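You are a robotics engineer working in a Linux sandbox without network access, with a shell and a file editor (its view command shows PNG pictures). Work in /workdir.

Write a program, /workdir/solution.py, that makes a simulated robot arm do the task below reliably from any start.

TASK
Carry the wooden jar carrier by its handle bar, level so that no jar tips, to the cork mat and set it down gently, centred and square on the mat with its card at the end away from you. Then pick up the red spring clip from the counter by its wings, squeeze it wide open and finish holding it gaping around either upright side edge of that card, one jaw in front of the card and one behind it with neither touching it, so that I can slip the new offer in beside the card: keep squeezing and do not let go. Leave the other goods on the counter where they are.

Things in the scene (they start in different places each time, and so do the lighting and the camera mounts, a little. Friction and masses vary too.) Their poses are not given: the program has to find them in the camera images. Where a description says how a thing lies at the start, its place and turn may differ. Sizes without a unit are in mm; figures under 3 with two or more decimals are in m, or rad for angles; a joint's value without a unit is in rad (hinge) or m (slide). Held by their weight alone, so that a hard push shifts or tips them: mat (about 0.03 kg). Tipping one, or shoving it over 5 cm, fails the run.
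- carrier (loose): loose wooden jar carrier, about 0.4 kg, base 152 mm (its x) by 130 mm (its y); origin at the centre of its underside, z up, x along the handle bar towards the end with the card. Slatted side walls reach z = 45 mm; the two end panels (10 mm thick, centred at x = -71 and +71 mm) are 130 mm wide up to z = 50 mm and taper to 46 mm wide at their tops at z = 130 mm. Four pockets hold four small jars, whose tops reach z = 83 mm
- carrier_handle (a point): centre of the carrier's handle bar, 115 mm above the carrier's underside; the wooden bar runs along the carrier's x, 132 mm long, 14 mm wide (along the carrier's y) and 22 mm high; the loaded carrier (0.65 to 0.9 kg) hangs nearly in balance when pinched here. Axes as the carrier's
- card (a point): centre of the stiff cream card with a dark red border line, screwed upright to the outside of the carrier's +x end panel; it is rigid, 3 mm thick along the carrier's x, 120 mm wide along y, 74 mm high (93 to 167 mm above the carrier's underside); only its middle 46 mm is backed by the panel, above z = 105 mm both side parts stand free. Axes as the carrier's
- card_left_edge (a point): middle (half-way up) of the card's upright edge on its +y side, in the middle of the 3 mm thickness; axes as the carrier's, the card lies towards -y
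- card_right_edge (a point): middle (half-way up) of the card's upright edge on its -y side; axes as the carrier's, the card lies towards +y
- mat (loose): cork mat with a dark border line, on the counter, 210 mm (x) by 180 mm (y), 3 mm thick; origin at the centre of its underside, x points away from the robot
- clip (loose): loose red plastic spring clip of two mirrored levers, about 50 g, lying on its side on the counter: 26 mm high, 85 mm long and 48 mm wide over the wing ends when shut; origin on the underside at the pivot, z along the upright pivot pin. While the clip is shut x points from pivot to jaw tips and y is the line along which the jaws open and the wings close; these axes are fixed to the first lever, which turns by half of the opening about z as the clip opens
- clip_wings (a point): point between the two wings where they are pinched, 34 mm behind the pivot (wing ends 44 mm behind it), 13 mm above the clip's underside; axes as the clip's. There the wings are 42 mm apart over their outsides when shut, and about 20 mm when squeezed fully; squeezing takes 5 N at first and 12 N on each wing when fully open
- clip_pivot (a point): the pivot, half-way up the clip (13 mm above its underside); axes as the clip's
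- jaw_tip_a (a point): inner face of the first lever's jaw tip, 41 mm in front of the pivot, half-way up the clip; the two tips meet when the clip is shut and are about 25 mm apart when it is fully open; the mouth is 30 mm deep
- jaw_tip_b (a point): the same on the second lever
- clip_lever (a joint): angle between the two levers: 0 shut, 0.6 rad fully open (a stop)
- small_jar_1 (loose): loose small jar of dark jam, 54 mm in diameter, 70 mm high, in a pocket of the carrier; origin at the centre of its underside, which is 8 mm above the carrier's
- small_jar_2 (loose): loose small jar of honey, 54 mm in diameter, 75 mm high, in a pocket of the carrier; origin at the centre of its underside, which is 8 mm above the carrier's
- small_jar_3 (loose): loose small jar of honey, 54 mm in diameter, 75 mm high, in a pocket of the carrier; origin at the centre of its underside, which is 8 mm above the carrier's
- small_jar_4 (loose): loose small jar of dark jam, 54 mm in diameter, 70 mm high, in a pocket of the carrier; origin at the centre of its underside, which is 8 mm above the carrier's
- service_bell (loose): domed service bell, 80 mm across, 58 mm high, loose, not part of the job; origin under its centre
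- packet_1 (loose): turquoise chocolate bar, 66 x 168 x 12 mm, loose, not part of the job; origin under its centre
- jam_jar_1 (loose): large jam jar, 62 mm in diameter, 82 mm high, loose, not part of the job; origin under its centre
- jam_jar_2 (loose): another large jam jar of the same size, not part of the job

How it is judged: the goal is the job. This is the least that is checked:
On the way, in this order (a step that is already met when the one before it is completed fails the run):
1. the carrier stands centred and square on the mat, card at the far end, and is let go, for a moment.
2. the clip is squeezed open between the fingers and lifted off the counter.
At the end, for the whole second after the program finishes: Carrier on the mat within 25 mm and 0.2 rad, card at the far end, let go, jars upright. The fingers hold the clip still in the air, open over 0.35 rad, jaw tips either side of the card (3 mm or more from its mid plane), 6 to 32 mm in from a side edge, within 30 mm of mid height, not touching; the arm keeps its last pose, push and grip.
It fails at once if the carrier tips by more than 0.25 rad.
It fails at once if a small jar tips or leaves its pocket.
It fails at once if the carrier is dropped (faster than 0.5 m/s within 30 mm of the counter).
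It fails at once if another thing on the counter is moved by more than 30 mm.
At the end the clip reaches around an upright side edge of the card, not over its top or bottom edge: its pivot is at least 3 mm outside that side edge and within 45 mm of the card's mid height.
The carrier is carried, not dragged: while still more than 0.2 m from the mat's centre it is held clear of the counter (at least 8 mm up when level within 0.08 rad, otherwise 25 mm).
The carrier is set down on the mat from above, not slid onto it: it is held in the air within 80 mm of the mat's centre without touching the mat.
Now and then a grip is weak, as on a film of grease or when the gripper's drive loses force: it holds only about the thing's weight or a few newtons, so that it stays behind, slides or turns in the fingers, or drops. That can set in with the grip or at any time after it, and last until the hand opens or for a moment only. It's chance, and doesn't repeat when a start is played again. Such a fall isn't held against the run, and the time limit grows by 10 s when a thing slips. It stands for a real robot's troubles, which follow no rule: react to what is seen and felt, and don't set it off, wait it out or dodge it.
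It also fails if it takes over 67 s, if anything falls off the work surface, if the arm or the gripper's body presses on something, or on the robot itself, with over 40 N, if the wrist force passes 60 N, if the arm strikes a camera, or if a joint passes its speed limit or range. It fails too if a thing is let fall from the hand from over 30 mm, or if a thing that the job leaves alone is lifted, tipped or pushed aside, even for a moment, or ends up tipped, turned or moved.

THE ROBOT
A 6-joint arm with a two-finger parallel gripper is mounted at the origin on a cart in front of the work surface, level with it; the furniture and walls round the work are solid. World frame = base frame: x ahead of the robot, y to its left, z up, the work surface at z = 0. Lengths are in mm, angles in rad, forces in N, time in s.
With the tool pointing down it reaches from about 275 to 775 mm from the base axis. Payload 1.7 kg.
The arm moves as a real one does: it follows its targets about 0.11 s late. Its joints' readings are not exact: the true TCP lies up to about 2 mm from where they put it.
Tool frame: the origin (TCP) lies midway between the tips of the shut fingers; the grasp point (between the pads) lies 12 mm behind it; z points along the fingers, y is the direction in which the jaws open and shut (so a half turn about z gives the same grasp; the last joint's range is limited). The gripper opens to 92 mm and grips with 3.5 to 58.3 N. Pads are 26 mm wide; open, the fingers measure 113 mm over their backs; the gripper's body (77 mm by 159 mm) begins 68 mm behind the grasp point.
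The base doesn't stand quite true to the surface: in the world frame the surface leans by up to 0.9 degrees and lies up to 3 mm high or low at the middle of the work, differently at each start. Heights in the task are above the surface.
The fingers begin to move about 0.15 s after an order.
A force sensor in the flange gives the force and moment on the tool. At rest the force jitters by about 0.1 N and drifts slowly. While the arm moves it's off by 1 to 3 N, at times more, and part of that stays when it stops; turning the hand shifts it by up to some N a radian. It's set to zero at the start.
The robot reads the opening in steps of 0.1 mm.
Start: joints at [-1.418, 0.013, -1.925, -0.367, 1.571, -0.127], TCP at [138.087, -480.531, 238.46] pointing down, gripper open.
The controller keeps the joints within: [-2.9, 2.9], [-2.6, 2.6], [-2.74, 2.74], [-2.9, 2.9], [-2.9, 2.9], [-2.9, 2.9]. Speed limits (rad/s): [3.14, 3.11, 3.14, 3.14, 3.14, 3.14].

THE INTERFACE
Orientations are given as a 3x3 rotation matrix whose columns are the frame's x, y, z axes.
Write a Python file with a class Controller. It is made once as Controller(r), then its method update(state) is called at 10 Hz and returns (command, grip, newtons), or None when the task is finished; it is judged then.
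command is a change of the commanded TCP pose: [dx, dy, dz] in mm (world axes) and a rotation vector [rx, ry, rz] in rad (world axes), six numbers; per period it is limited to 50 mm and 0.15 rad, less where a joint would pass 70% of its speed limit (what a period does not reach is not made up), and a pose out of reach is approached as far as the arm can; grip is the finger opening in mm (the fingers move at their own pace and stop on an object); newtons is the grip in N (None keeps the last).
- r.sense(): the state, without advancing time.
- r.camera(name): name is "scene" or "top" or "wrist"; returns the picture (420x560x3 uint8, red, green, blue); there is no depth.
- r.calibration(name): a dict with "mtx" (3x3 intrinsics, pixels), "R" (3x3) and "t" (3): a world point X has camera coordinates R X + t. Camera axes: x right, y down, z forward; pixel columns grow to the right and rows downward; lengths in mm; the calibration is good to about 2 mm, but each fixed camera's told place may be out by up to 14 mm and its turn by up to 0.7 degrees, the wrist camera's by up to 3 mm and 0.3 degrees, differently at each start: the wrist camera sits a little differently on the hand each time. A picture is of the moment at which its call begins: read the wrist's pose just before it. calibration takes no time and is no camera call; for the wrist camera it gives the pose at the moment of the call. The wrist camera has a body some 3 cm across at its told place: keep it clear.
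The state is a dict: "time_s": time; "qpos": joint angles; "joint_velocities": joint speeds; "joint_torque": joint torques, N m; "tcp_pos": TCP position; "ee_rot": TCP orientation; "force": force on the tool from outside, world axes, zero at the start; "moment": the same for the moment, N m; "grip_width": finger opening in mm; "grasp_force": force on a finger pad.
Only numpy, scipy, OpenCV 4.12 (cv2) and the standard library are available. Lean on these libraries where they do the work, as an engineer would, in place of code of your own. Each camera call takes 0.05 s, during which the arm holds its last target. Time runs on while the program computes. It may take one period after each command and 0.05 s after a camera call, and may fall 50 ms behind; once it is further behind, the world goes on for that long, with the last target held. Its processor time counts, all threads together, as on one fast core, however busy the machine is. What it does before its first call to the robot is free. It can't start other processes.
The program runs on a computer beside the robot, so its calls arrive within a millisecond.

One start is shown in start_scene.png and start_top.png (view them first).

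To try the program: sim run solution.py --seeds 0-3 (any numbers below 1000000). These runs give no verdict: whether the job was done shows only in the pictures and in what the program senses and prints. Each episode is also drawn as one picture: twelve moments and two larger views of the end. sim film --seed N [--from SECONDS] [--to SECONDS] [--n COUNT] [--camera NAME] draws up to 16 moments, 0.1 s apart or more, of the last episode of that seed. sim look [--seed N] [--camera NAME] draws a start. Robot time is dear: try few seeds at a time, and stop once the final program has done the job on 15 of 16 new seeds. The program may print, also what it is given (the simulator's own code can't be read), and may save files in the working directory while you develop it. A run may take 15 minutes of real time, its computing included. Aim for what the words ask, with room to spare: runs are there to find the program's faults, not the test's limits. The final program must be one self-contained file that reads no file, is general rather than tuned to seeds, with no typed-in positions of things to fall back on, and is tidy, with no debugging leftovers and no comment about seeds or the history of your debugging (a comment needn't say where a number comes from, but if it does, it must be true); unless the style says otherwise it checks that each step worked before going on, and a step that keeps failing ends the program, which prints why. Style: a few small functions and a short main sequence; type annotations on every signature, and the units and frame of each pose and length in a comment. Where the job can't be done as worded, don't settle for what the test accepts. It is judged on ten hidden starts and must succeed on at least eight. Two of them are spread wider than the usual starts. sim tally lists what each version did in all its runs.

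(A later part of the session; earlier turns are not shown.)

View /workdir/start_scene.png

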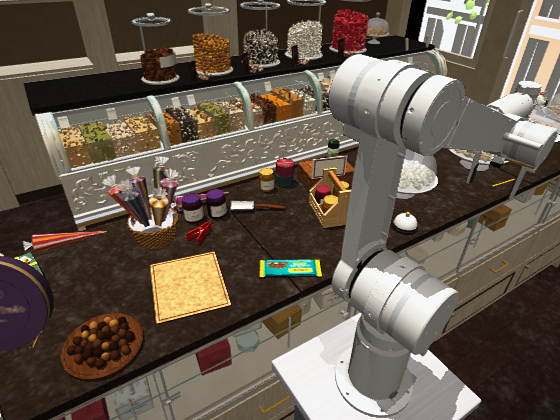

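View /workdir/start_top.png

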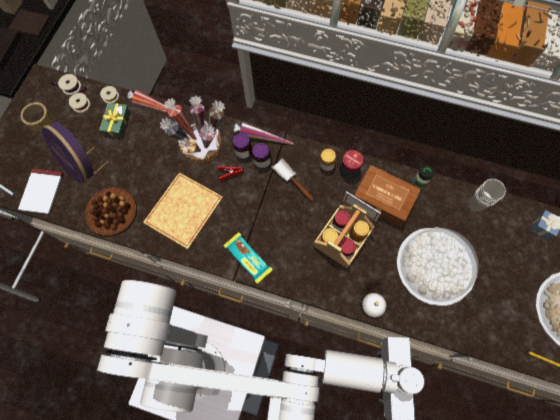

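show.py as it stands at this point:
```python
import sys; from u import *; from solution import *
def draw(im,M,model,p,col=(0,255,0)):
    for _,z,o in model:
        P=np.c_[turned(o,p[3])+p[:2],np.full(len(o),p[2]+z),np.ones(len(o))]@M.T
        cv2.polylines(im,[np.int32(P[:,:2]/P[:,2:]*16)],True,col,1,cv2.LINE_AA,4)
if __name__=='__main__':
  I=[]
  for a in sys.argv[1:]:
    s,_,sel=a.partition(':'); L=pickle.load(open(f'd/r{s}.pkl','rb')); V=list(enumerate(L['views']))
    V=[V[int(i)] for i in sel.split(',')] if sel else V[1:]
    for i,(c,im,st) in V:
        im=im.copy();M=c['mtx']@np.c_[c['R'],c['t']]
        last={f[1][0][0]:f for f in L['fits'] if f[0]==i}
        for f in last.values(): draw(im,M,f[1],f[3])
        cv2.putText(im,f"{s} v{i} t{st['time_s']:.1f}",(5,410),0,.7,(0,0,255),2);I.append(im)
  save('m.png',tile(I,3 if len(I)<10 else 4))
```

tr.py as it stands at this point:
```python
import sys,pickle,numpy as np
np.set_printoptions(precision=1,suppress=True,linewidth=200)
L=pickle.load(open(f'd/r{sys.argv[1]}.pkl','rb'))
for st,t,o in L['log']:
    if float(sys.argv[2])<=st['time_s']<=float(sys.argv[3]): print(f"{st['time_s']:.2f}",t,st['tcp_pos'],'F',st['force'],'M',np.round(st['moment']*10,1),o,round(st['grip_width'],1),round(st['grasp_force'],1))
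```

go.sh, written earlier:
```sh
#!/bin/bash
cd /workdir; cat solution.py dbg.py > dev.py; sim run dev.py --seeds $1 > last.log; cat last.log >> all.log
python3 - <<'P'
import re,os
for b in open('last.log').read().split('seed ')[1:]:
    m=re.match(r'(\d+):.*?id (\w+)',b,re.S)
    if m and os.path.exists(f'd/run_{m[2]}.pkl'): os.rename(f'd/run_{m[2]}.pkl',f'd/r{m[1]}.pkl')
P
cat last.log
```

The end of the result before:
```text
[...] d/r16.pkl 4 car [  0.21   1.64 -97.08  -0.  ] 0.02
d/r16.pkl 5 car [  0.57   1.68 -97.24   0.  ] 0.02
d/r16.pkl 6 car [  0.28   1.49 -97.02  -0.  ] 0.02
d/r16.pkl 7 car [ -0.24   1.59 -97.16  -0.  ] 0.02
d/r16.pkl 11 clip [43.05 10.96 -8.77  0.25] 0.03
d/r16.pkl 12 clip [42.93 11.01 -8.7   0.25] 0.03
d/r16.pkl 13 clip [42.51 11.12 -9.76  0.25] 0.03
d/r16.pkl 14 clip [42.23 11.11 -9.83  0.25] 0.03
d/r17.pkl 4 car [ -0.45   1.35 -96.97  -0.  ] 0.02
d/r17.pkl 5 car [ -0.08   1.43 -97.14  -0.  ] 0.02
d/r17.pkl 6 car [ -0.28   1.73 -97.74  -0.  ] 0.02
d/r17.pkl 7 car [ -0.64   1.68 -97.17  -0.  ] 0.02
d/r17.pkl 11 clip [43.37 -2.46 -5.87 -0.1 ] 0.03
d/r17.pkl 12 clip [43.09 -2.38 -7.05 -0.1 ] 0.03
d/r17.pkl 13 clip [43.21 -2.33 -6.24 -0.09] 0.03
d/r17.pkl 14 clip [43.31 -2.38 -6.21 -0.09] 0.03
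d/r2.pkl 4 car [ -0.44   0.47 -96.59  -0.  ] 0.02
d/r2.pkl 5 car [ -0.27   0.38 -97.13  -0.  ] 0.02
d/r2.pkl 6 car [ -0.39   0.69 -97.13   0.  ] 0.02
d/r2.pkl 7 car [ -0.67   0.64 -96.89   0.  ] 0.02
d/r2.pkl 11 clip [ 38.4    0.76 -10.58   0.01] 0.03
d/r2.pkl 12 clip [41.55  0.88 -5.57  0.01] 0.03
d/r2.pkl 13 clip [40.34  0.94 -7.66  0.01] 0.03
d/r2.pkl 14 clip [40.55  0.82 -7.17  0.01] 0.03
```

```bash
cd /workdir; ./go.sh 3-8 | grep -v drawn
```

```text
seed 3: ran (28.88 s, 1.08 s of it while the program computed)
  peaks (forces smoothed over 0.04 s; joint_speed as a share of its limit): {'wrist_N': 9.97, 'joint_speed': 0.4}
  printed:
    id 98931f
    3.8 v1 mat [417.43 211.76   0.     2.98] rel [  38.55   14.29 -240.8     2.98] 0.56 w 64.0
    6.3 v2 carrier [ 514.8  -260.27    0.      0.06] rel [  30.24   -4.31 -240.38    0.06] 0.29 w 64.0
    7.1 v3 carrier [ 515.35 -260.17   -3.84    0.06] rel [   0.63    1.02 -169.53    0.  ] 0.7 w 64.0
    8.6 v4 carrier [ 515.56 -259.43   -1.47    0.06] rel [  0.2    0.93 -94.3    0.  ] 0.9 w 13.7
    9.4 v5 carrier [ 510.78 -258.86   40.56    0.06] rel [  0.36   1.05 -94.38  -0.  ] 0.92 w 13.7
    12.3 v6 carrier [417.36 211.06  40.46  -0.16] rel [  0.16   0.74 -94.39   0.  ] 0.91 w 13.7
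    15.9 v7 carrier [419.7  211.94  -3.84  -0.17] rel [  38.22    1.54 -243.33   -0.16] 0.34 w 64.0
    16.8 v8 carrier [418.94 212.01  -0.94  -0.16] rel [  -0.84   -0.48 -163.15    0.  ] 0.65 w 64.0
    16.8 v7 mat [414.59 212.17  -3.94  -0.17] rel [  33.1     1.76 -243.42   -0.17] 0.45 w 64.0
    18.7 v9 clip [626.09  18.2   -3.89   1.32] rel [  32.17   -4.19 -244.67    1.32] 0.49 w 64.0
    21.8 v10 clip [626.47  17.6   -3.89   1.31] rel [ 33.71   0.56 -45.49  -0.01] 0.48 w 64.0
    25.1 v11 clip [628.02  22.5  119.79   1.3 ] rel [39.4   0.66 -4.56 -0.  ] 0.58 w 19.0
    26.6 v12 clip [478.16  91.67 116.39   1.41] rel [39.2   0.74 -5.03 -0.  ] 0.62 w 19.0
    26.6 v12 card [416.78 210.87  -0.94  -0.16] rel [ 147.1    80.32 -122.36   -1.57] 0.56 w 19.0
    27.6 v13 clip [479.78 118.26 115.71   1.41] rel [39.1   0.72 -5.05 -0.  ] 0.62 w 19.0
    27.6 v13 card [416.8  210.59  -0.94  -0.16] rel [ 120.36   77.44 -121.7    -1.57] 0.62 w 19.0
seed 4: ran (35.3 s, 1.35 s of it while the program computed)
  peaks (forces smoothed over 0.04 s; joint_speed as a share of its limit): {'wrist_N': 9.05, 'joint_speed': 0.41}
  printed:
    id 61806b
    2.5 v1 mat [ 488.6  -300.46    0.      2.98] rel [  49.87   -0.11 -240.76    2.98] 0.6 w 64.0
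    5.0 v2 carrier [509.8  175.79   0.    -0.29] rel [  32.48    2.53 -240.47   -0.29] 0.27 w 64.0
    5.8 v3 carrier [510.36 175.73  -1.04  -0.29] rel [   0.41   -0.36 -166.86   -0.  ] 0.74 w 64.0
    7.3 v4 carrier [510.74 176.25  -1.24  -0.28] rel [  0.09   0.95 -96.86   0.  ] 0.91 w 13.7
    8.2 v5 carrier [504.8  171.26  33.01  -0.29] rel [   0.27   -3.13 -104.29    0.  ] 0.81 w 13.7
    Trying again: the carrier slid in the fingers
    8.5 v6 carrier [506.31 177.15  42.89  -0.29] rel [  0.21   2.24 -94.7   -0.  ] 0.87 w 13.7
    12.6 v7 carrier [506.69 176.68  -1.04  -0.28] rel [  36.25    1.47 -240.91   -0.28] 0.27 w 64.0
    13.4 v8 carrier [507.06 176.65  -0.77  -0.28] rel [   1.47    0.11 -164.35    0.  ] 0.75 w 64.0
    14.8 v9 carrier [507.43 177.41  -1.12  -0.28] rel [ -0.27   0.99 -97.55   0.  ] 0.95 w 13.7
    15.6 v10 carrier [502.83 178.21  43.26  -0.28] rel [ -0.01   3.14 -94.06   0.  ] 0.84 w 13.7
    18.5 v11 carrier [ 488.14 -302.53   34.87   -0.15] rel [  -0.1     0.8  -102.76    0.  ] 0.95 w 13.8
    22.1 v12 carrier [ 488.62 -303.91   -0.77   -0.16] rel [  35.22   -0.46 -240.77   -0.16] 0.31 w 64.0
    22.9 v13 carrier [ 488.66 -303.93    3.57   -0.15] rel [   1.03    0.43 -160.01    0.01] 0.74 w 64.0
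    22.9 v12 mat [ 489.94 -300.78    0.57   -0.16] rel [  36.53    2.67 -239.42   -0.16] 0.4 w 64.0
    24.7 v14 clip [508.27 -68.96  -0.23  -1.66] rel [  31.73   -0.34 -241.53   -1.66] 0.49 w 64.0
    28.2 v15 clip [510.5  -69.93  -0.23  -1.65] rel [ 34.36   3.09 -45.55   0.01] 0.57 w 64.0
    31.6 v16 clip [509.99 -75.51 120.74  -1.65] rel [39.31  1.03 -8.06 -0.  ] 0.52 w 19.0
    33.0 v17 clip [ 581.37 -208.04  120.74   -1.73] rel [38.9   0.7  -8.44 -0.  ] 0.62 w 19.0
    33.0 v17 card [ 490.15 -305.54    3.57   -0.15] rel [ 149.13  -74.64 -125.6     1.57] 0.65 w 19.0
    34.0 v18 clip [ 579.16 -237.14  120.73   -1.72] rel [38.95  0.71 -8.12 -0.  ] 0.62 w 19.0
    34.0 v18 card [ 489.98 -305.74    3.57   -0.15] rel [ 119.9   -77.42 -125.28    1.57] 0.7 w 19.0
seed 5: ran (28.69 s, 1.09 s of it while the program computed)
  peaks (forces smoothed over 0.04 s; joint_speed as a share of its limit): {'wrist_N': 8.5, 'joint_speed': 0.38}
  printed:
    id b94302
    4.1 v1 mat [497.22 251.55   0.     2.92] rel [  34.24    6.03 -240.74    2.92] 0.59 w 64.0
    6.8 v2 carrier [ 463.91 -289.11    0.     -0.15] rel [  43.74   -6.96 -240.58   -0.15] 0.31 w 64.0
    7.6 v3 carrier [ 465.11 -289.64   -5.12   -0.15] rel [   1.25    0.64 -170.91    0.  ] 0.82 w 64.0
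    9.1 v4 carrier [ 465.33 -289.85   -5.34   -0.15] rel [ -0.17   0.03 -97.24  -0.  ] 0.94 w 13.7
    9.9 v5 carrier [ 460.14 -289.19   35.94   -0.15] rel [  0.01   0.14 -97.36   0.  ] 0.95 w 13.7
    13.1 v6 carrier [497.03 251.04  36.21  -0.23] rel [ -0.21   0.   -97.44  -0.  ] 0.93 w 13.7
    16.3 v7 carrier [499.1  251.98  -5.12  -0.23] rel [  36.62    1.09 -245.18   -0.23] 0.3 w 64.0
    17.2 v8 carrier [498.38 251.79   4.18  -0.23] rel [   0.42   -0.22 -155.25   -0.  ] 0.82 w 64.0
    17.2 v7 mat [493.97 252.27   1.18  -0.23] rel [  31.48    1.37 -238.89   -0.23] 0.43 w 64.0
    18.9 v9 clip [566.45  50.75  -1.97   0.04] rel [  42.29    1.64 -243.12    0.04] 0.63 w 64.0
    20.7 v10 clip [566.19  51.59  -1.97   0.04] rel [ 33.45   1.25 -46.16   0.  ] 0.72 w 64.0
    24.1 v11 clip [571.62  51.56 121.44   0.04] rel [39.58 -0.03 -7.92 -0.  ] 0.63 w 19.1
    26.4 v12 clip [549.25 127.97 122.4    1.34] rel [39.19 -0.04 -6.95 -0.  ] 0.64 w 19.1
    26.4 v12 card [496.22 253.57   4.18  -0.23] rel [ 149.97   79.43 -125.17   -1.57] 0.68 w 19.1
    27.4 v13 clip [553.4  156.79 121.01   1.34] rel [39.06  0.02 -7.18 -0.  ] 0.64 w 19.1
    27.4 v13 card [496.42 254.52   4.18  -0.23] rel [ 121.77   77.21 -124.01   -1.57] 0.67 w 19.1
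seed 6: ran (30.87 s, 1.18 s of it while the program computed)
  peaks (forces smoothed over 0.04 s; joint_speed as a share of its limit): {'wrist_N': 9.98, 'joint_speed': 0.44}
  printed:
    id 964751
    2.5 v1 mat [ 482.52 -303.63    0.     -3.22] rel [  31.75    2.72 -240.84    3.06] 0.54 w 64.0
    5.2 v2 carrier [464.27 204.29   0.    -0.08] rel [  46.93   -1.85 -240.51   -0.08] 0.26 w 64.0
    6.0 v3 carrier [463.9  204.46   5.37  -0.08] rel [  -0.14   -0.16 -160.19   -0.01] 0.66 w 64.0
    7.4 v4 carrier [464.08 204.3    4.84  -0.08] rel [ -0.31   0.06 -97.75   0.  ] 0.98 w 13.8
    8.2 v5 carrier [458.7  202.95  44.82  -0.09] rel [  0.19  -0.07 -97.93   0.  ] 0.98 w 13.8
    11.2 v6 carrier [ 482.23 -303.54   45.81   -0.08] rel [ -0.27   0.09 -98.17   0.  ] 0.98 w 13.8
    15.1 v7 carrier [ 482.85 -304.81    5.37   -0.08] rel [  34.99   -1.23 -234.74   -0.08] 0.4 w 64.0
    15.9 v8 carrier [ 483.12 -304.99    6.49   -0.08] rel [   1.13    0.18 -163.25    0.  ] 0.77 w 64.0
    15.9 v7 mat [ 478.33 -303.28    3.49   -0.08] rel [  30.47    0.3  -236.62   -0.08] 0.41 w 64.0
    17.9 v9 clip [557.32 -19.86   4.43  -2.94] rel [  43.06    0.42 -236.37   -2.94] 0.58 w 64.0
    23.0 v10 clip [558.57 -20.39   4.43  -2.95] rel [ 33.     0.46 -45.45  -0.01] 0.55 w 64.0
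    26.2 v11 clip [553.98 -21.37 122.45  -2.95] rel [38.69 -0.01 -9.43 -0.  ] 0.61 w 18.9
    28.6 v12 clip [ 569.05 -202.64  123.65   -1.65] rel [38.28  0.07 -9.72  0.  ] 0.63 w 18.9
    28.6 v12 card [ 484.46 -305.16    6.49   -0.08] rel [ 146.96  -76.44 -126.89    1.57] 0.65 w 18.9
    29.5 v13 clip [ 568.09 -230.49  124.03   -1.65] rel [38.5   0.04 -9.09  0.  ] 0.62 w 18.9
    29.5 v13 card [ 484.16 -305.38    6.49   -0.08] rel [ 119.76  -77.73 -126.64    1.57] 0.67 w 18.9
seed 7: ran (29.94 s, 1.14 s of it while the program computed)
  peaks (forces smoothed over 0.04 s; joint_speed as a share of its limit): {'wrist_N': 10.66, 'joint_speed': 0.39}
  printed:
    id c199e7
    4.0 v1 mat [450.74 239.44   0.     0.16] rel [  35.85   -0.03 -240.73    0.16] 0.45 w 64.0
    6.8 v2 carrier [ 441.35 -314.19    0.     -0.19] rel [  31.33   -1.67 -240.89   -0.19] 0.33 w 64.0
    7.7 v3 carrier [ 442.17 -314.26   -1.81   -0.19] rel [   0.66    1.1  -167.6     0.  ] 0.77 w 64.0
    9.1 v4 carrier [ 442.88 -313.04   -1.53   -0.18] rel [  0.35   1.58 -96.49   0.  ] 0.96 w 13.8
    10.0 v5 carrier [ 438.1  -312.37   39.94   -0.18] rel [  0.56   1.75 -96.67   0.  ] 0.96 w 13.8
    13.1 v6 carrier [450.56 239.01  40.31   0.16] rel [  0.31   1.63 -96.51   0.  ] 0.95 w 13.8
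    16.4 v7 carrier [452.99 239.61  -1.81   0.17] rel [  37.38    2.26 -241.78    0.17] 0.33 w 64.0
    17.2 v8 carrier [451.91 239.7    8.47   0.16] rel [  -0.52   -0.06 -154.91   -0.01] 0.68 w 64.0
    17.2 v7 mat [449.77 239.36   5.47   0.16] rel [  34.16    2.   -234.5     0.16] 0.46 w 64.0
    18.9 v9 clip [541.74  46.71   1.83  -0.43] rel [  30.67    0.18 -238.08   -0.43] 0.61 w 64.0
    21.1 v10 clip [543.65  47.96   1.83  -0.43] rel [ 34.73   3.58 -46.04   0.01] 0.56 w 64.0
    24.4 v11 clip [548.58  45.56 127.35  -0.43] rel [39.45  1.75 -6.36 -0.  ] 0.56 w 19.0
    27.8 v12 clip [546.12 144.43 124.96   1.73] rel [38.99  1.53 -7.32 -0.  ] 0.63 w 19.0
    27.8 v12 card [449.76 236.67   8.47   0.16] rel [ 145.92   81.26 -123.81   -1.58] 0.66 w 19.0
    28.6 v13 clip [539.52 168.96 124.95   1.73] rel [39.01  1.52 -7.72 -0.  ] 0.63 w 19.0
    28.6 v13 card [449.9  236.91   8.47   0.16] rel [ 120.82   78.68 -124.2    -1.57] 0.68 w 19.0
seed 8: ran (30.75 s, 1.15 s of it while the program computed)
  peaks (forces smoothed over 0.04 s; joint_speed as a share of its limit): {'wrist_N': 8.62, 'joint_speed': 0.39}
  printed:
    id 4c7acc
    2.5 v1 mat [ 497.09 -242.22    0.     -3.2 ] rel [  34.38   10.3  -240.95    3.08] 0.62 w 64.0
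    5.0 v2 carrier [444.97 210.86   0.     0.2 ] rel [  31.26   -2.68 -240.4     0.2 ] 0.29 w 64.0
    5.9 v3 carrier [444.59 211.13   0.4    0.2 ] rel [  -0.73    0.03 -165.66   -0.  ] 0.71 w 64.0
    7.2 v4 carrier [444.63 212.66  -0.68   0.2 ] rel [  0.19   2.08 -98.12  -0.  ] 0.93 w 13.8
    8.1 v5 carrier [439.36 212.03  39.53   0.2 ] rel [  0.56   1.93 -98.35  -0.  ] 0.93 w 13.8
    10.7 v6 carrier [ 496.56 -242.15   40.73   -0.06] rel [  0.1    2.18 -98.47  -0.  ] 0.93 w 13.8
    14.5 v7 carrier [ 497.77 -244.46    0.4    -0.06] rel [  36.04   -0.22 -239.73   -0.06] 0.32 w 64.0
    15.4 v8 carrier [ 497.88 -243.9     2.54   -0.06] rel [   1.      0.97 -162.32    0.  ] 0.76 w 64.0
    15.4 v7 mat [ 493.16 -241.84   -0.46   -0.06] rel [  31.43    2.4  -240.59   -0.06] 0.44 w 64.0
    17.2 v9 clip [480.89   6.86  -0.03   1.51] rel [  33.94   -4.76 -241.3     1.51] 0.49 w 64.0
    20.7 v10 clip [480.56   5.53  -0.03   1.51] rel [ 32.88   2.55 -45.55  -0.  ] 0.63 w 64.0
    23.9 v11 clip [481.39  10.72 119.85   1.5 ] rel [39.47  1.56 -7.89 -0.  ] 0.61 w 18.9
    28.5 v12 clip [ 582.19 -140.5   118.22   -1.63] rel [39.28  1.75 -9.73 -0.  ] 0.61 w 18.9
    28.5 v12 card [ 501.07 -245.12    2.54   -0.06] rel [ 148.47  -73.09 -125.4     1.57] 0.66 w 18.9
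    29.4 v13 clip [ 583.57 -168.4   120.77   -1.63] rel [38.93  1.81 -8.41 -0.  ] 0.6 w 18.9
    29.4 v13 card [ 501.03 -244.96    2.54   -0.06] rel [ 120.14  -76.15 -126.64    1.57] 0.7 w 18.9
6 run
```

```bash
cd /workdir; python3 show.py 4:4,5,6,11 3:3,4,7,-1 6:7 5:-1 7:-1 8:-1; python3 tr.py 4 7.3 12
```

View /workdir/m.png

```text
7.40 [509.1 175.7 105.8  -0.3] [510.4 175.3  95.6] F [ 3.7 -0.9 -0.9] M [ 0.1 -1.1  0.5] 0 13.7 55.0
7.50 [507.9 175.7 116.   -0.3] [508.8 175.   95.8] F [ 3.6 -1.4 -7.8] M [-0.6 -4.2  0.3] 0 13.7 55.0
7.60 [506.7 175.7 126.1  -0.3] [506.  174.4 100.8] F [ 3.3 -0.7 -8.6] M [-0.1 -1.3  0.2] 0 13.7 55.0
7.70 [505.7 175.7 133.8  -0.3] [505.3 174.2 112.3] F [ 3.6 -0.9 -7.9] M [-0.2 -0.7  0.3] 0 13.7 55.0
7.80 [505.4 175.7 137.   -0.3] [505.6 174.3 124.4] F [ 3.9 -1.3 -8. ] M [-0.2 -1.2  0.2] 0 13.7 55.0
7.90 [505.4 175.7 137.   -0.3] [505.7 174.3 133.3] F [ 3.5 -0.5 -7.3] M [-0.4 -0.8  0.3] 0 13.7 55.0
8.00 [505.4 175.7 137.   -0.3] [505.8 174.4 137.4] F [ 3.  -0.5 -7.4] M [-0.1 -1.   0.2] 0 13.7 55.0
8.10 [505.4 175.7 137.   -0.3] [505.5 174.3 137.4] F [ 2.9 -1.1 -8.2] M [-0.2 -0.6  0.2] 0 13.7 55.0
8.25 [505.4 175.7 137.   -0.3] [505.4 174.4 137.3] F [ 3.2 -0.8 -8.1] M [-0.1 -0.9  0.2] 0 13.7 55.0
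8.35 [505.4 175.7 137.   -0.3] [505.4 174.5 137.3] F [ 3.  -0.9 -8.4] M [-0.4 -0.8  0.2] 0 13.7 55.0
8.45 [505.4 175.7 132.7  -0.3] [505.5 174.9 137.5] F [ 3.1 -0.7 -8.3] M [-0.2 -1.   0.3] 0 13.7 55.0
8.60 [505.4 175.7 123.3  -0.3] [505.4 175.3 137.6] F [ 3.  -1.3 -8.1] M [-0.2 -0.5  0.2] 0 13.7 55.0
8.70 [505.4 175.7 113.9  -0.3] [507.4 175.9 136.5] F [ 3.5 -1.1 -6.4] M [-0.1 -1.5  0.2] 0 13.7 55.0
8.80 [505.4 175.7 109.6  -0.3] [507.7 175.9 127.7] F [ 4.2 -0.9 -6.4] M [-0.3 -1.4  0.3] 0 13.7 55.0
8.90 [505.4 175.7 108.3  -0.3] [505.1 175.4 114.9] F [ 3.4 -0.4 -8.3] M [-0.4 -0.4  0.3] 0 13.7 55.0
9.00 [505.4 175.7 107.   -0.3] [504.  175.1 108.3] F [ 3.  -1.2 -9. ] M [-0.4 -0.3  0.3] 0 13.7 55.0
9.10 [505.4 175.7 105.7  -0.3] [505.1 175.4 108.1] F [ 3.3 -1.2 -7. ] M [-0.3 -1.   0.3] 0 13.7 55.0
9.20 [505.4 175.7 104.4  -0.3] [506.  175.6 108.5] F [ 2.8 -0.7 -6.7] M [-0.2 -1.   0.2] 0 13.7 55.0
9.30 [505.4 175.7 103.1  -0.3] [505.9 175.6 107.2] F [ 2.9 -1.3 -7.3] M [-0.3 -0.7  0.3] 0 13.7 55.0
9.40 [505.4 175.7 101.8  -0.3] [505.5 175.5 105.2] F [ 2.6 -1.  -7.5] M [-0.3 -0.6  0.2] 0 13.7 55.0
9.50 [505.4 175.7 100.5  -0.3] [505.4 175.5 103.7] F [ 2.9 -1.4 -7.2] M [-0.3 -0.6  0.3] 0 13.7 55.0
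9.60 [505.4 175.7  99.2  -0.3] [505.5 175.5 102.4] F [ 3.  -1.4 -7.2] M [-0.4 -0.7  0.3] 0 13.7 55.0
9.70 [505.4 175.7  97.9  -0.3] [505.4 175.5 101.1] F [ 3.1 -1.4 -7.1] M [-0.4 -0.8  0.3] 0 13.7 55.0
9.80 [505.4 175.7  96.6  -0.3] [505.4 175.5  99.7] F [ 3.3 -1.7 -7.2] M [-0.4 -0.9  0.3] 0 13.7 55.0
9.90 [505.4 175.7  95.3  -0.3] [505.4 175.5  98.4] F [ 2.5 -1.6 -7.4] M [-0.3 -0.7  0.2] 0 13.7 55.0
10.00 [505.4 175.7  94.   -0.3] [505.4 175.4  97.1] F [ 2.9 -1.5 -7.3] M [-0.3 -0.8  0.3] 0 13.7 55.0
10.10 [505.4 175.7  92.7  -0.3] [505.4 175.5  95.8] F [ 2.1 -0.1 -6.2] M [1.2 0.6 0.2] 0 13.7 55.0
10.20 [505.4 175.7  92.7  -0.3] [506.3 175.8  95.7] F [ 0.7 -1.2  2.1] M [-2.3  4.4  0.2] 0 13.7 55.0
10.30 [505.4 175.7  92.7  -0.3] [506.9 176.   95.6] F [-1.  -1.9  8.3] M [-2.7  8.   0.3] 0 13.7 55.0
10.40 [505.4 175.7  92.7  -0.3] [507.1 176.   95.7] F [-1.  -1.7  8.2] M [-2.9  8.1  0.3] 64.0 13.7 55.0
10.50 [505.4 175.7  92.7  -0.3] [507.1 176.1  95.6] F [-1.2 -2.2  7.9] M [-2.9  8.1  0.2] 64.0 13.7 55.0
10.60 [505.4 175.7  92.7  -0.3] [507.  176.1  95.4] F [ 3.  -1.1  0.8] M [-0.1 -0.9  0.3] 64.0 19.4 0.0
10.70 [505.4 175.7  92.7  -0.3] [506.8 176.   94.8] F [ 2.9 -1.1  0.2] M [-0.3 -0.8  0.3] 64.0 42.6 0.0
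10.80 [505.4 175.7  92.7  -0.3] [506.4 175.9  94.2] F [ 2.9 -1.5  0.2] M [-0.3 -0.8  0.2] 64.0 60.8 0.0
10.90 [505.4 175.7  92.7  -0.3] [506.2 175.9  94. ] F [ 2.5 -0.9  0.3] M [-0.2 -0.9  0.2] 64.0 63.6 0.0
11.00 [505.4 175.7  92.7  -0.3] [506.  175.8  93.8] F [ 3.1 -1.   0.1] M [-0.3 -0.8  0.2] 64.0 63.9 0.0
11.10 [505.4 175.7 103.3  -0.3] [505.7 175.8  93.6] F [ 2.8 -0.9  0.3] M [-0.3 -0.9  0.2] 64.0 64.0 0.0
11.20 [505.4 175.7 128.7  -0.3] [504.3 175.4  92.6] F [ 3.4 -1.2 -0.3] M [-0.2 -1.2  0.3] 64.0 64.0 0.0
11.30 [505.4 175.7 159.   -0.3] [500.6 174.6  97.4] F [ 2.5 -1.2 -2.1] M [-0.2 -0.9  0.3] 64.0 64.0 0.0
11.40 [505.4 175.7 184.4  -0.3] [500.9 174.7 120.1] F [ 2.8 -0.4 -1.8] M [-0.3 -1.2  0.3] 64.0 64.0 0.0
11.50 [505.4 175.7 195.   -0.3] [503.1 175.2 151.8] F [ 5.  -1.1 -1. ] M [-0.3 -1.3  0.3] 64.0 64.0 0.0
11.60 [499.9 175.7 202.   -0.2] [504.9 175.6 179.6] F [ 2.7 -0.9  0. ] M [-0.2 -1.1  0.2] 64.0 64.0 0.0
11.70 [487.9 175.7 217.5  -0.1] [504.7 175.5 193.6] F [ 3.6 -0.9 -0.2] M [-0.3 -1.5  0.3] 64.0 64.0 0.0
11.80 [475.8 175.7 233.   -0. ] [498.9 175.1 200.4] F [ 4.8 -1.2 -0.7] M [-0.2 -1.7  0.2] 64.0 64.0 0.0
11.90 [470.4 175.7 240.   -0. ] [488.1 175.  213.1] F [ 2.8 -2.1  0.2] M [-0.2 -1.4  0.2] 64.0 64.0 0.0
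12.00 [470.4 175.7 240.   -0. ] [477.6 175.2 229.4] F [ 4.1 -2.4  0.7] M [-0.4 -1.   0.5] 64.0 64.0 0.0
```

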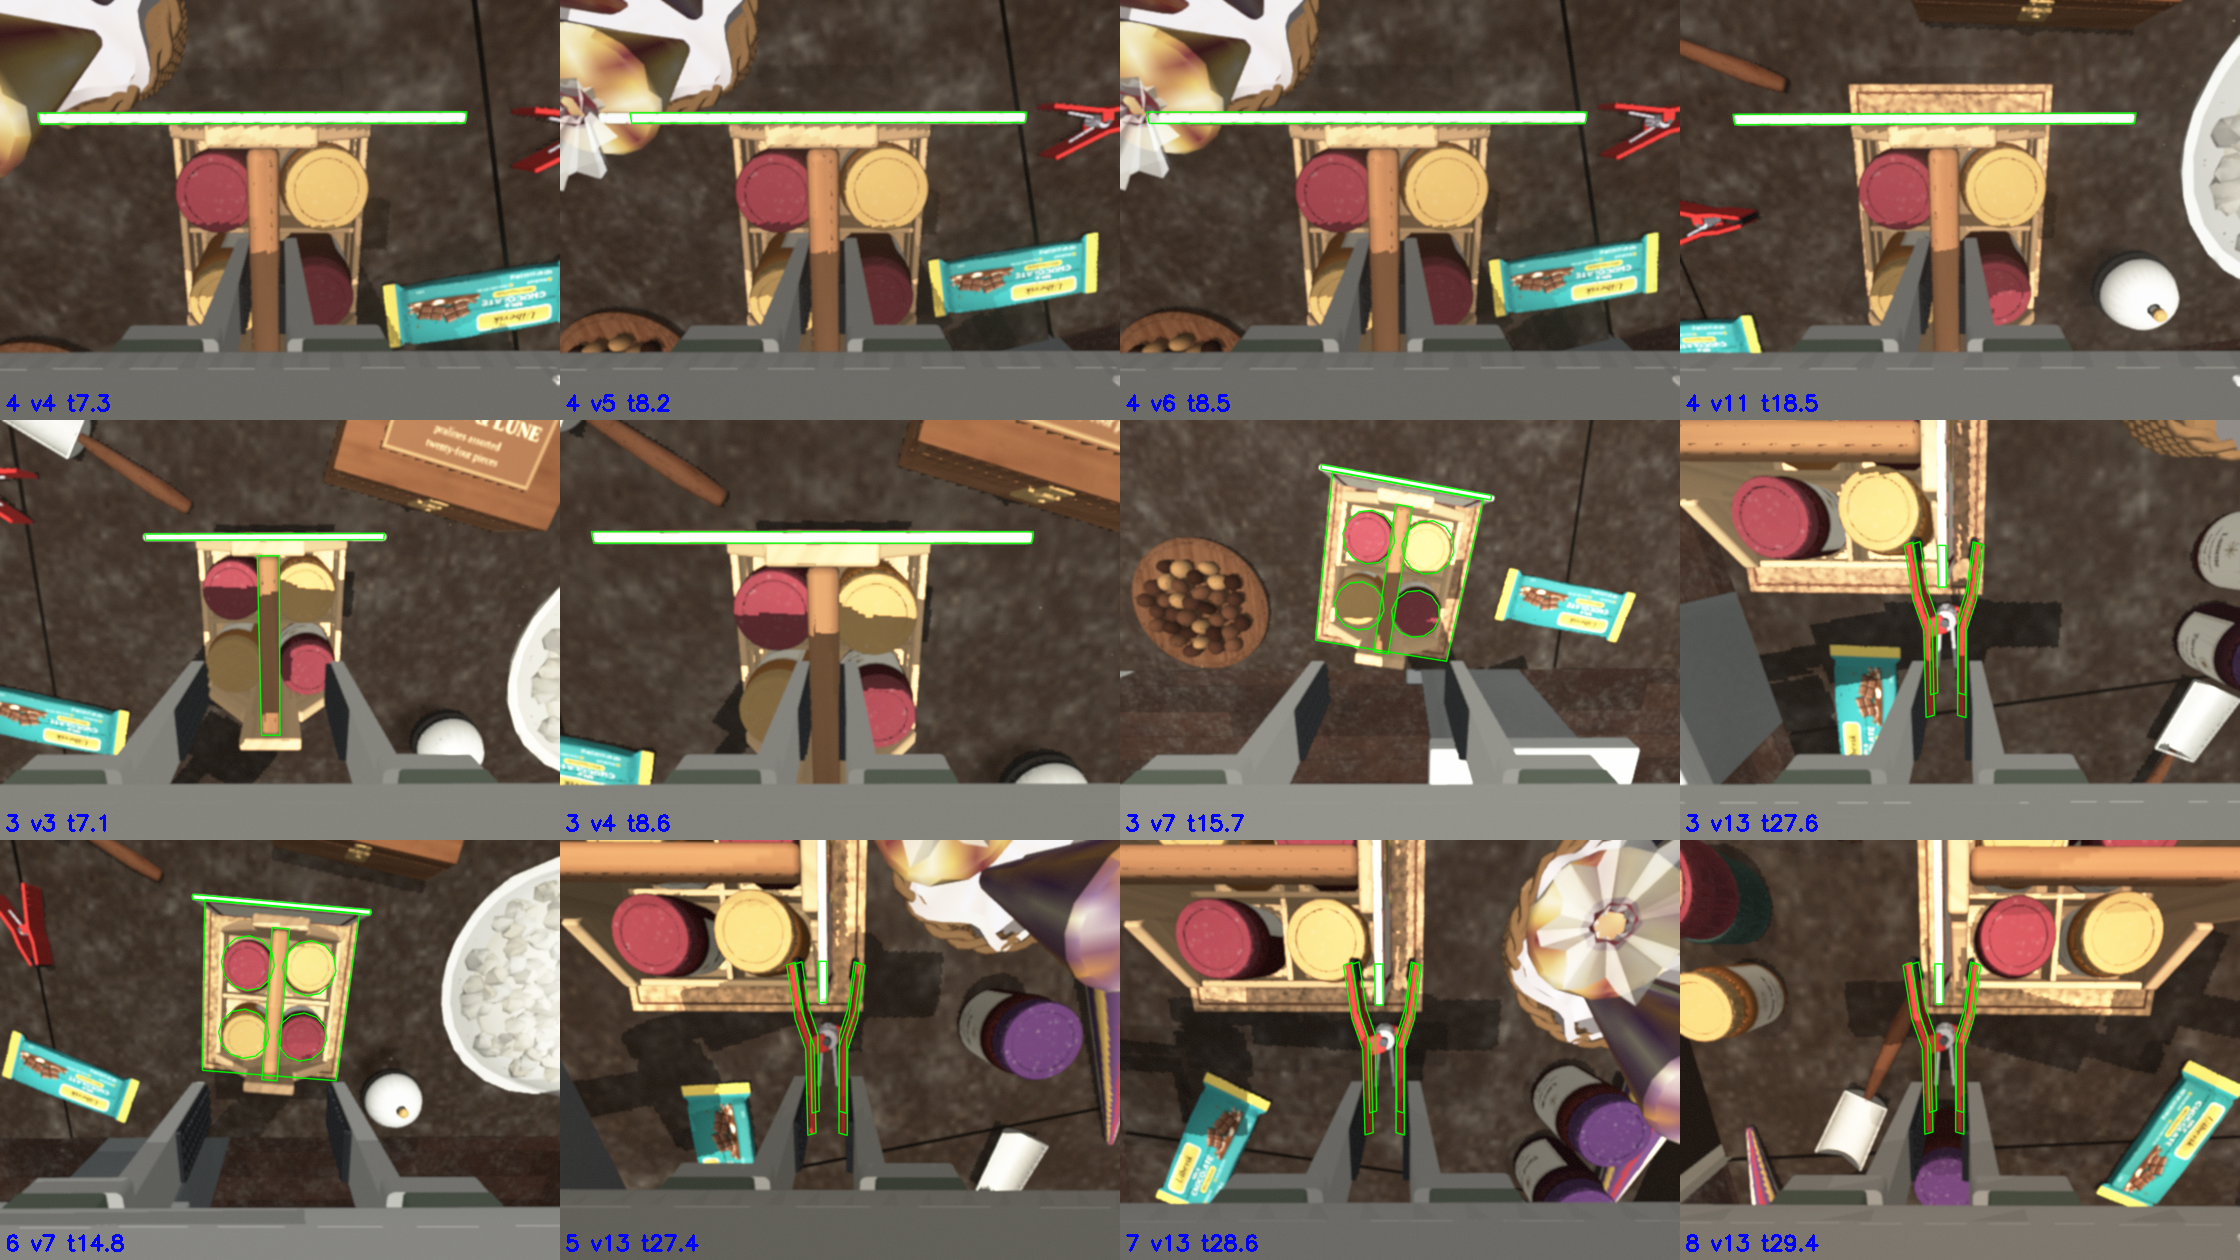

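```bash
cd /workdir; python3 tr.py 4 15.6 18.6
```

```text
15.73 [501.8 167.9 137.2  -0.3] [502.  175.2 137.3] F [ 3.  -1.2 -8.1] M [-0.2 -0.9  0.3] 0 13.7 55.0
15.83 [501.5 157.6 137.2  -0.3] [502.1 174.9 137.6] F [ 2.5  0.1 -7.8] M [ 1.8 -0.8  0.3] 0 13.7 55.0
15.93 [501.1 143.7 137.2  -0.3] [501.8 169.4 137.7] F [ 3.3  0.4 -8. ] M [ 1.5 -1.   0.2] 0 13.7 55.0
16.03 [500.6 126.7 137.2  -0.3] [501.1 158.4 137.4] F [ 2.4 -1.  -7.9] M [ 0.7 -0.9  0.3] 0 13.7 55.0
16.13 [500.  107.  137.2  -0.3] [500.8 143.9 137.5] F [ 2.9 -0.7 -8.2] M [ 0.4 -0.8  0.2] 0 13.7 55.0
16.23 [499.4  84.8 137.2  -0.3] [500.4 126.8 137.6] F [ 1.8 -0.7 -7.5] M [ 0.3 -0.7  0.3] 0 13.7 55.0
16.33 [498.7  60.6 137.2  -0.3] [499.9 107.1 137.6] F [ 3.4 -0.6 -8.2] M [ 0.4 -0.9  0.3] 0 13.7 55.0
16.43 [498.   34.8 137.2  -0.2] [499.3  85.1 137.7] F [ 2.8 -0.1 -7.5] M [ 0.4 -0.8  0.2] 0 13.7 55.0
16.53 [497.2   7.6 137.2  -0.2] [498.6  61.1 137.7] F [ 3.2 -1.4 -8. ] M [ 0.3 -0.9  0.2] 0 13.7 55.0
16.63 [496.4 -20.4 137.2  -0.2] [497.9  35.4 137.8] F [ 4.5 -1.8 -7.6] M [ 0.3 -0.8  0.1] 0 13.7 55.0
16.73 [495.5 -49.  137.2  -0.2] [497.1   8.3 137.9] F [ 3.  -0.2 -8.3] M [ 0.2 -0.8  0.2] 0 13.7 55.0
16.83 [494.7 -77.8 137.2  -0.2] [496.3 -19.6 137.9] F [ 2.2 -0.5 -6.6] M [-0.1 -1.3  0.3] 0 13.7 55.0
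16.93 [ 493.9 -106.4  137.2   -0.2] [494.6 -47.9 138.1] F [ 3.6 -0.3 -6.8] M [-0.1  0.1  0.2] 0 13.7 55.0
17.03 [ 493.1 -134.5  137.2   -0.2] [493.9 -76.7 139.5] F [ 5.4 -0.6 -6.8] M [-0.1 -0.5  0.2] 0 13.7 55.0
17.13 [ 492.3 -161.6  137.2   -0.2] [ 493.8 -105.5  140.4] F [ 2.8 -1.8 -7.3] M [-0.4 -1.   0.2] 0 13.7 55.0
17.23 [ 491.6 -187.5  137.2   -0.2] [ 492.9 -133.5  140.3] F [ 3.6 -1.3 -7.3] M [-0.3 -0.7  0.2] 0 13.7 55.0
17.33 [ 490.9 -211.7  137.2   -0.2] [ 492.  -160.6  140.2] F [ 3.7  0.  -7.4] M [-0.3 -0.7  0.3] 0 13.7 55.0
17.43 [ 490.2 -233.8  137.2   -0.2] [ 491.3 -186.5  140.2] F [ 2.8 -1.5 -7.9] M [-0.5 -0.8  0.2] 0 13.7 55.0
17.53 [ 489.6 -253.6  137.2   -0.2] [ 490.6 -210.7  140.3] F [ 2.5  0.3 -7. ] M [-0.5 -0.6  0.2] 0 13.7 55.0
17.63 [ 489.2 -270.6  137.2   -0.2] [ 489.9 -232.9  140.3] F [ 3.1 -2.7 -7.8] M [-0.9 -0.6  0.3] 0 13.7 55.0
17.73 [ 488.8 -284.4  137.2   -0.2] [ 489.2 -252.8  140.3] F [ 4.2 -1.7 -7.3] M [-1.  -0.7  0.3] 0 13.7 55.0
17.83 [ 488.5 -294.8  137.2   -0.2] [ 488.8 -269.9  140.2] F [ 2.6 -2.1 -6.8] M [-0.9 -0.6  0.3] 0 13.7 55.0
17.93 [ 488.3 -301.3  137.2   -0.2] [ 488.5 -283.9  139.6] F [ 3.3 -0.5 -7.4] M [-1.  -0.8  0.3] 0 13.7 55.0
18.03 [ 488.2 -303.5  137.2   -0.2] [ 488.3 -294.4  138.7] F [ 3.3 -1.9 -7.1] M [-1.4 -0.8  0.3] 0 13.7 55.0
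18.13 [ 488.2 -303.5  137.2   -0.2] [ 488.2 -300.8  138. ] F [ 3.7 -1.5 -7.4] M [-1.4 -0.8  0.3] 0 13.7 55.0
18.23 [ 488.2 -303.5  137.2   -0.2] [ 488.1 -303.2  137.8] F [ 3.7 -1.3 -7.8] M [-0.8 -0.9  0.3] 0 13.7 55.0
18.33 [ 488.2 -303.5  137.2   -0.2] [ 488.3 -303.5  138. ] F [ 3.8 -1.2 -4.1] M [-0.3 -1.2  0.5] 0 13.8 42.3
18.43 [ 488.2 -303.5  132.2   -0.2] [ 488.1 -303.3  137.6] F [ 3.7 -0.9 -6.8] M [ 0.2 -1.1  0.2] 0 13.8 55.0
18.58 [ 488.2 -303.5  123.    -0.2] [ 488.1 -303.3  137.2] F [ 2.8 -0.8 -7.7] M [0.5 0.2 0.4] 0 13.8 55.0
```

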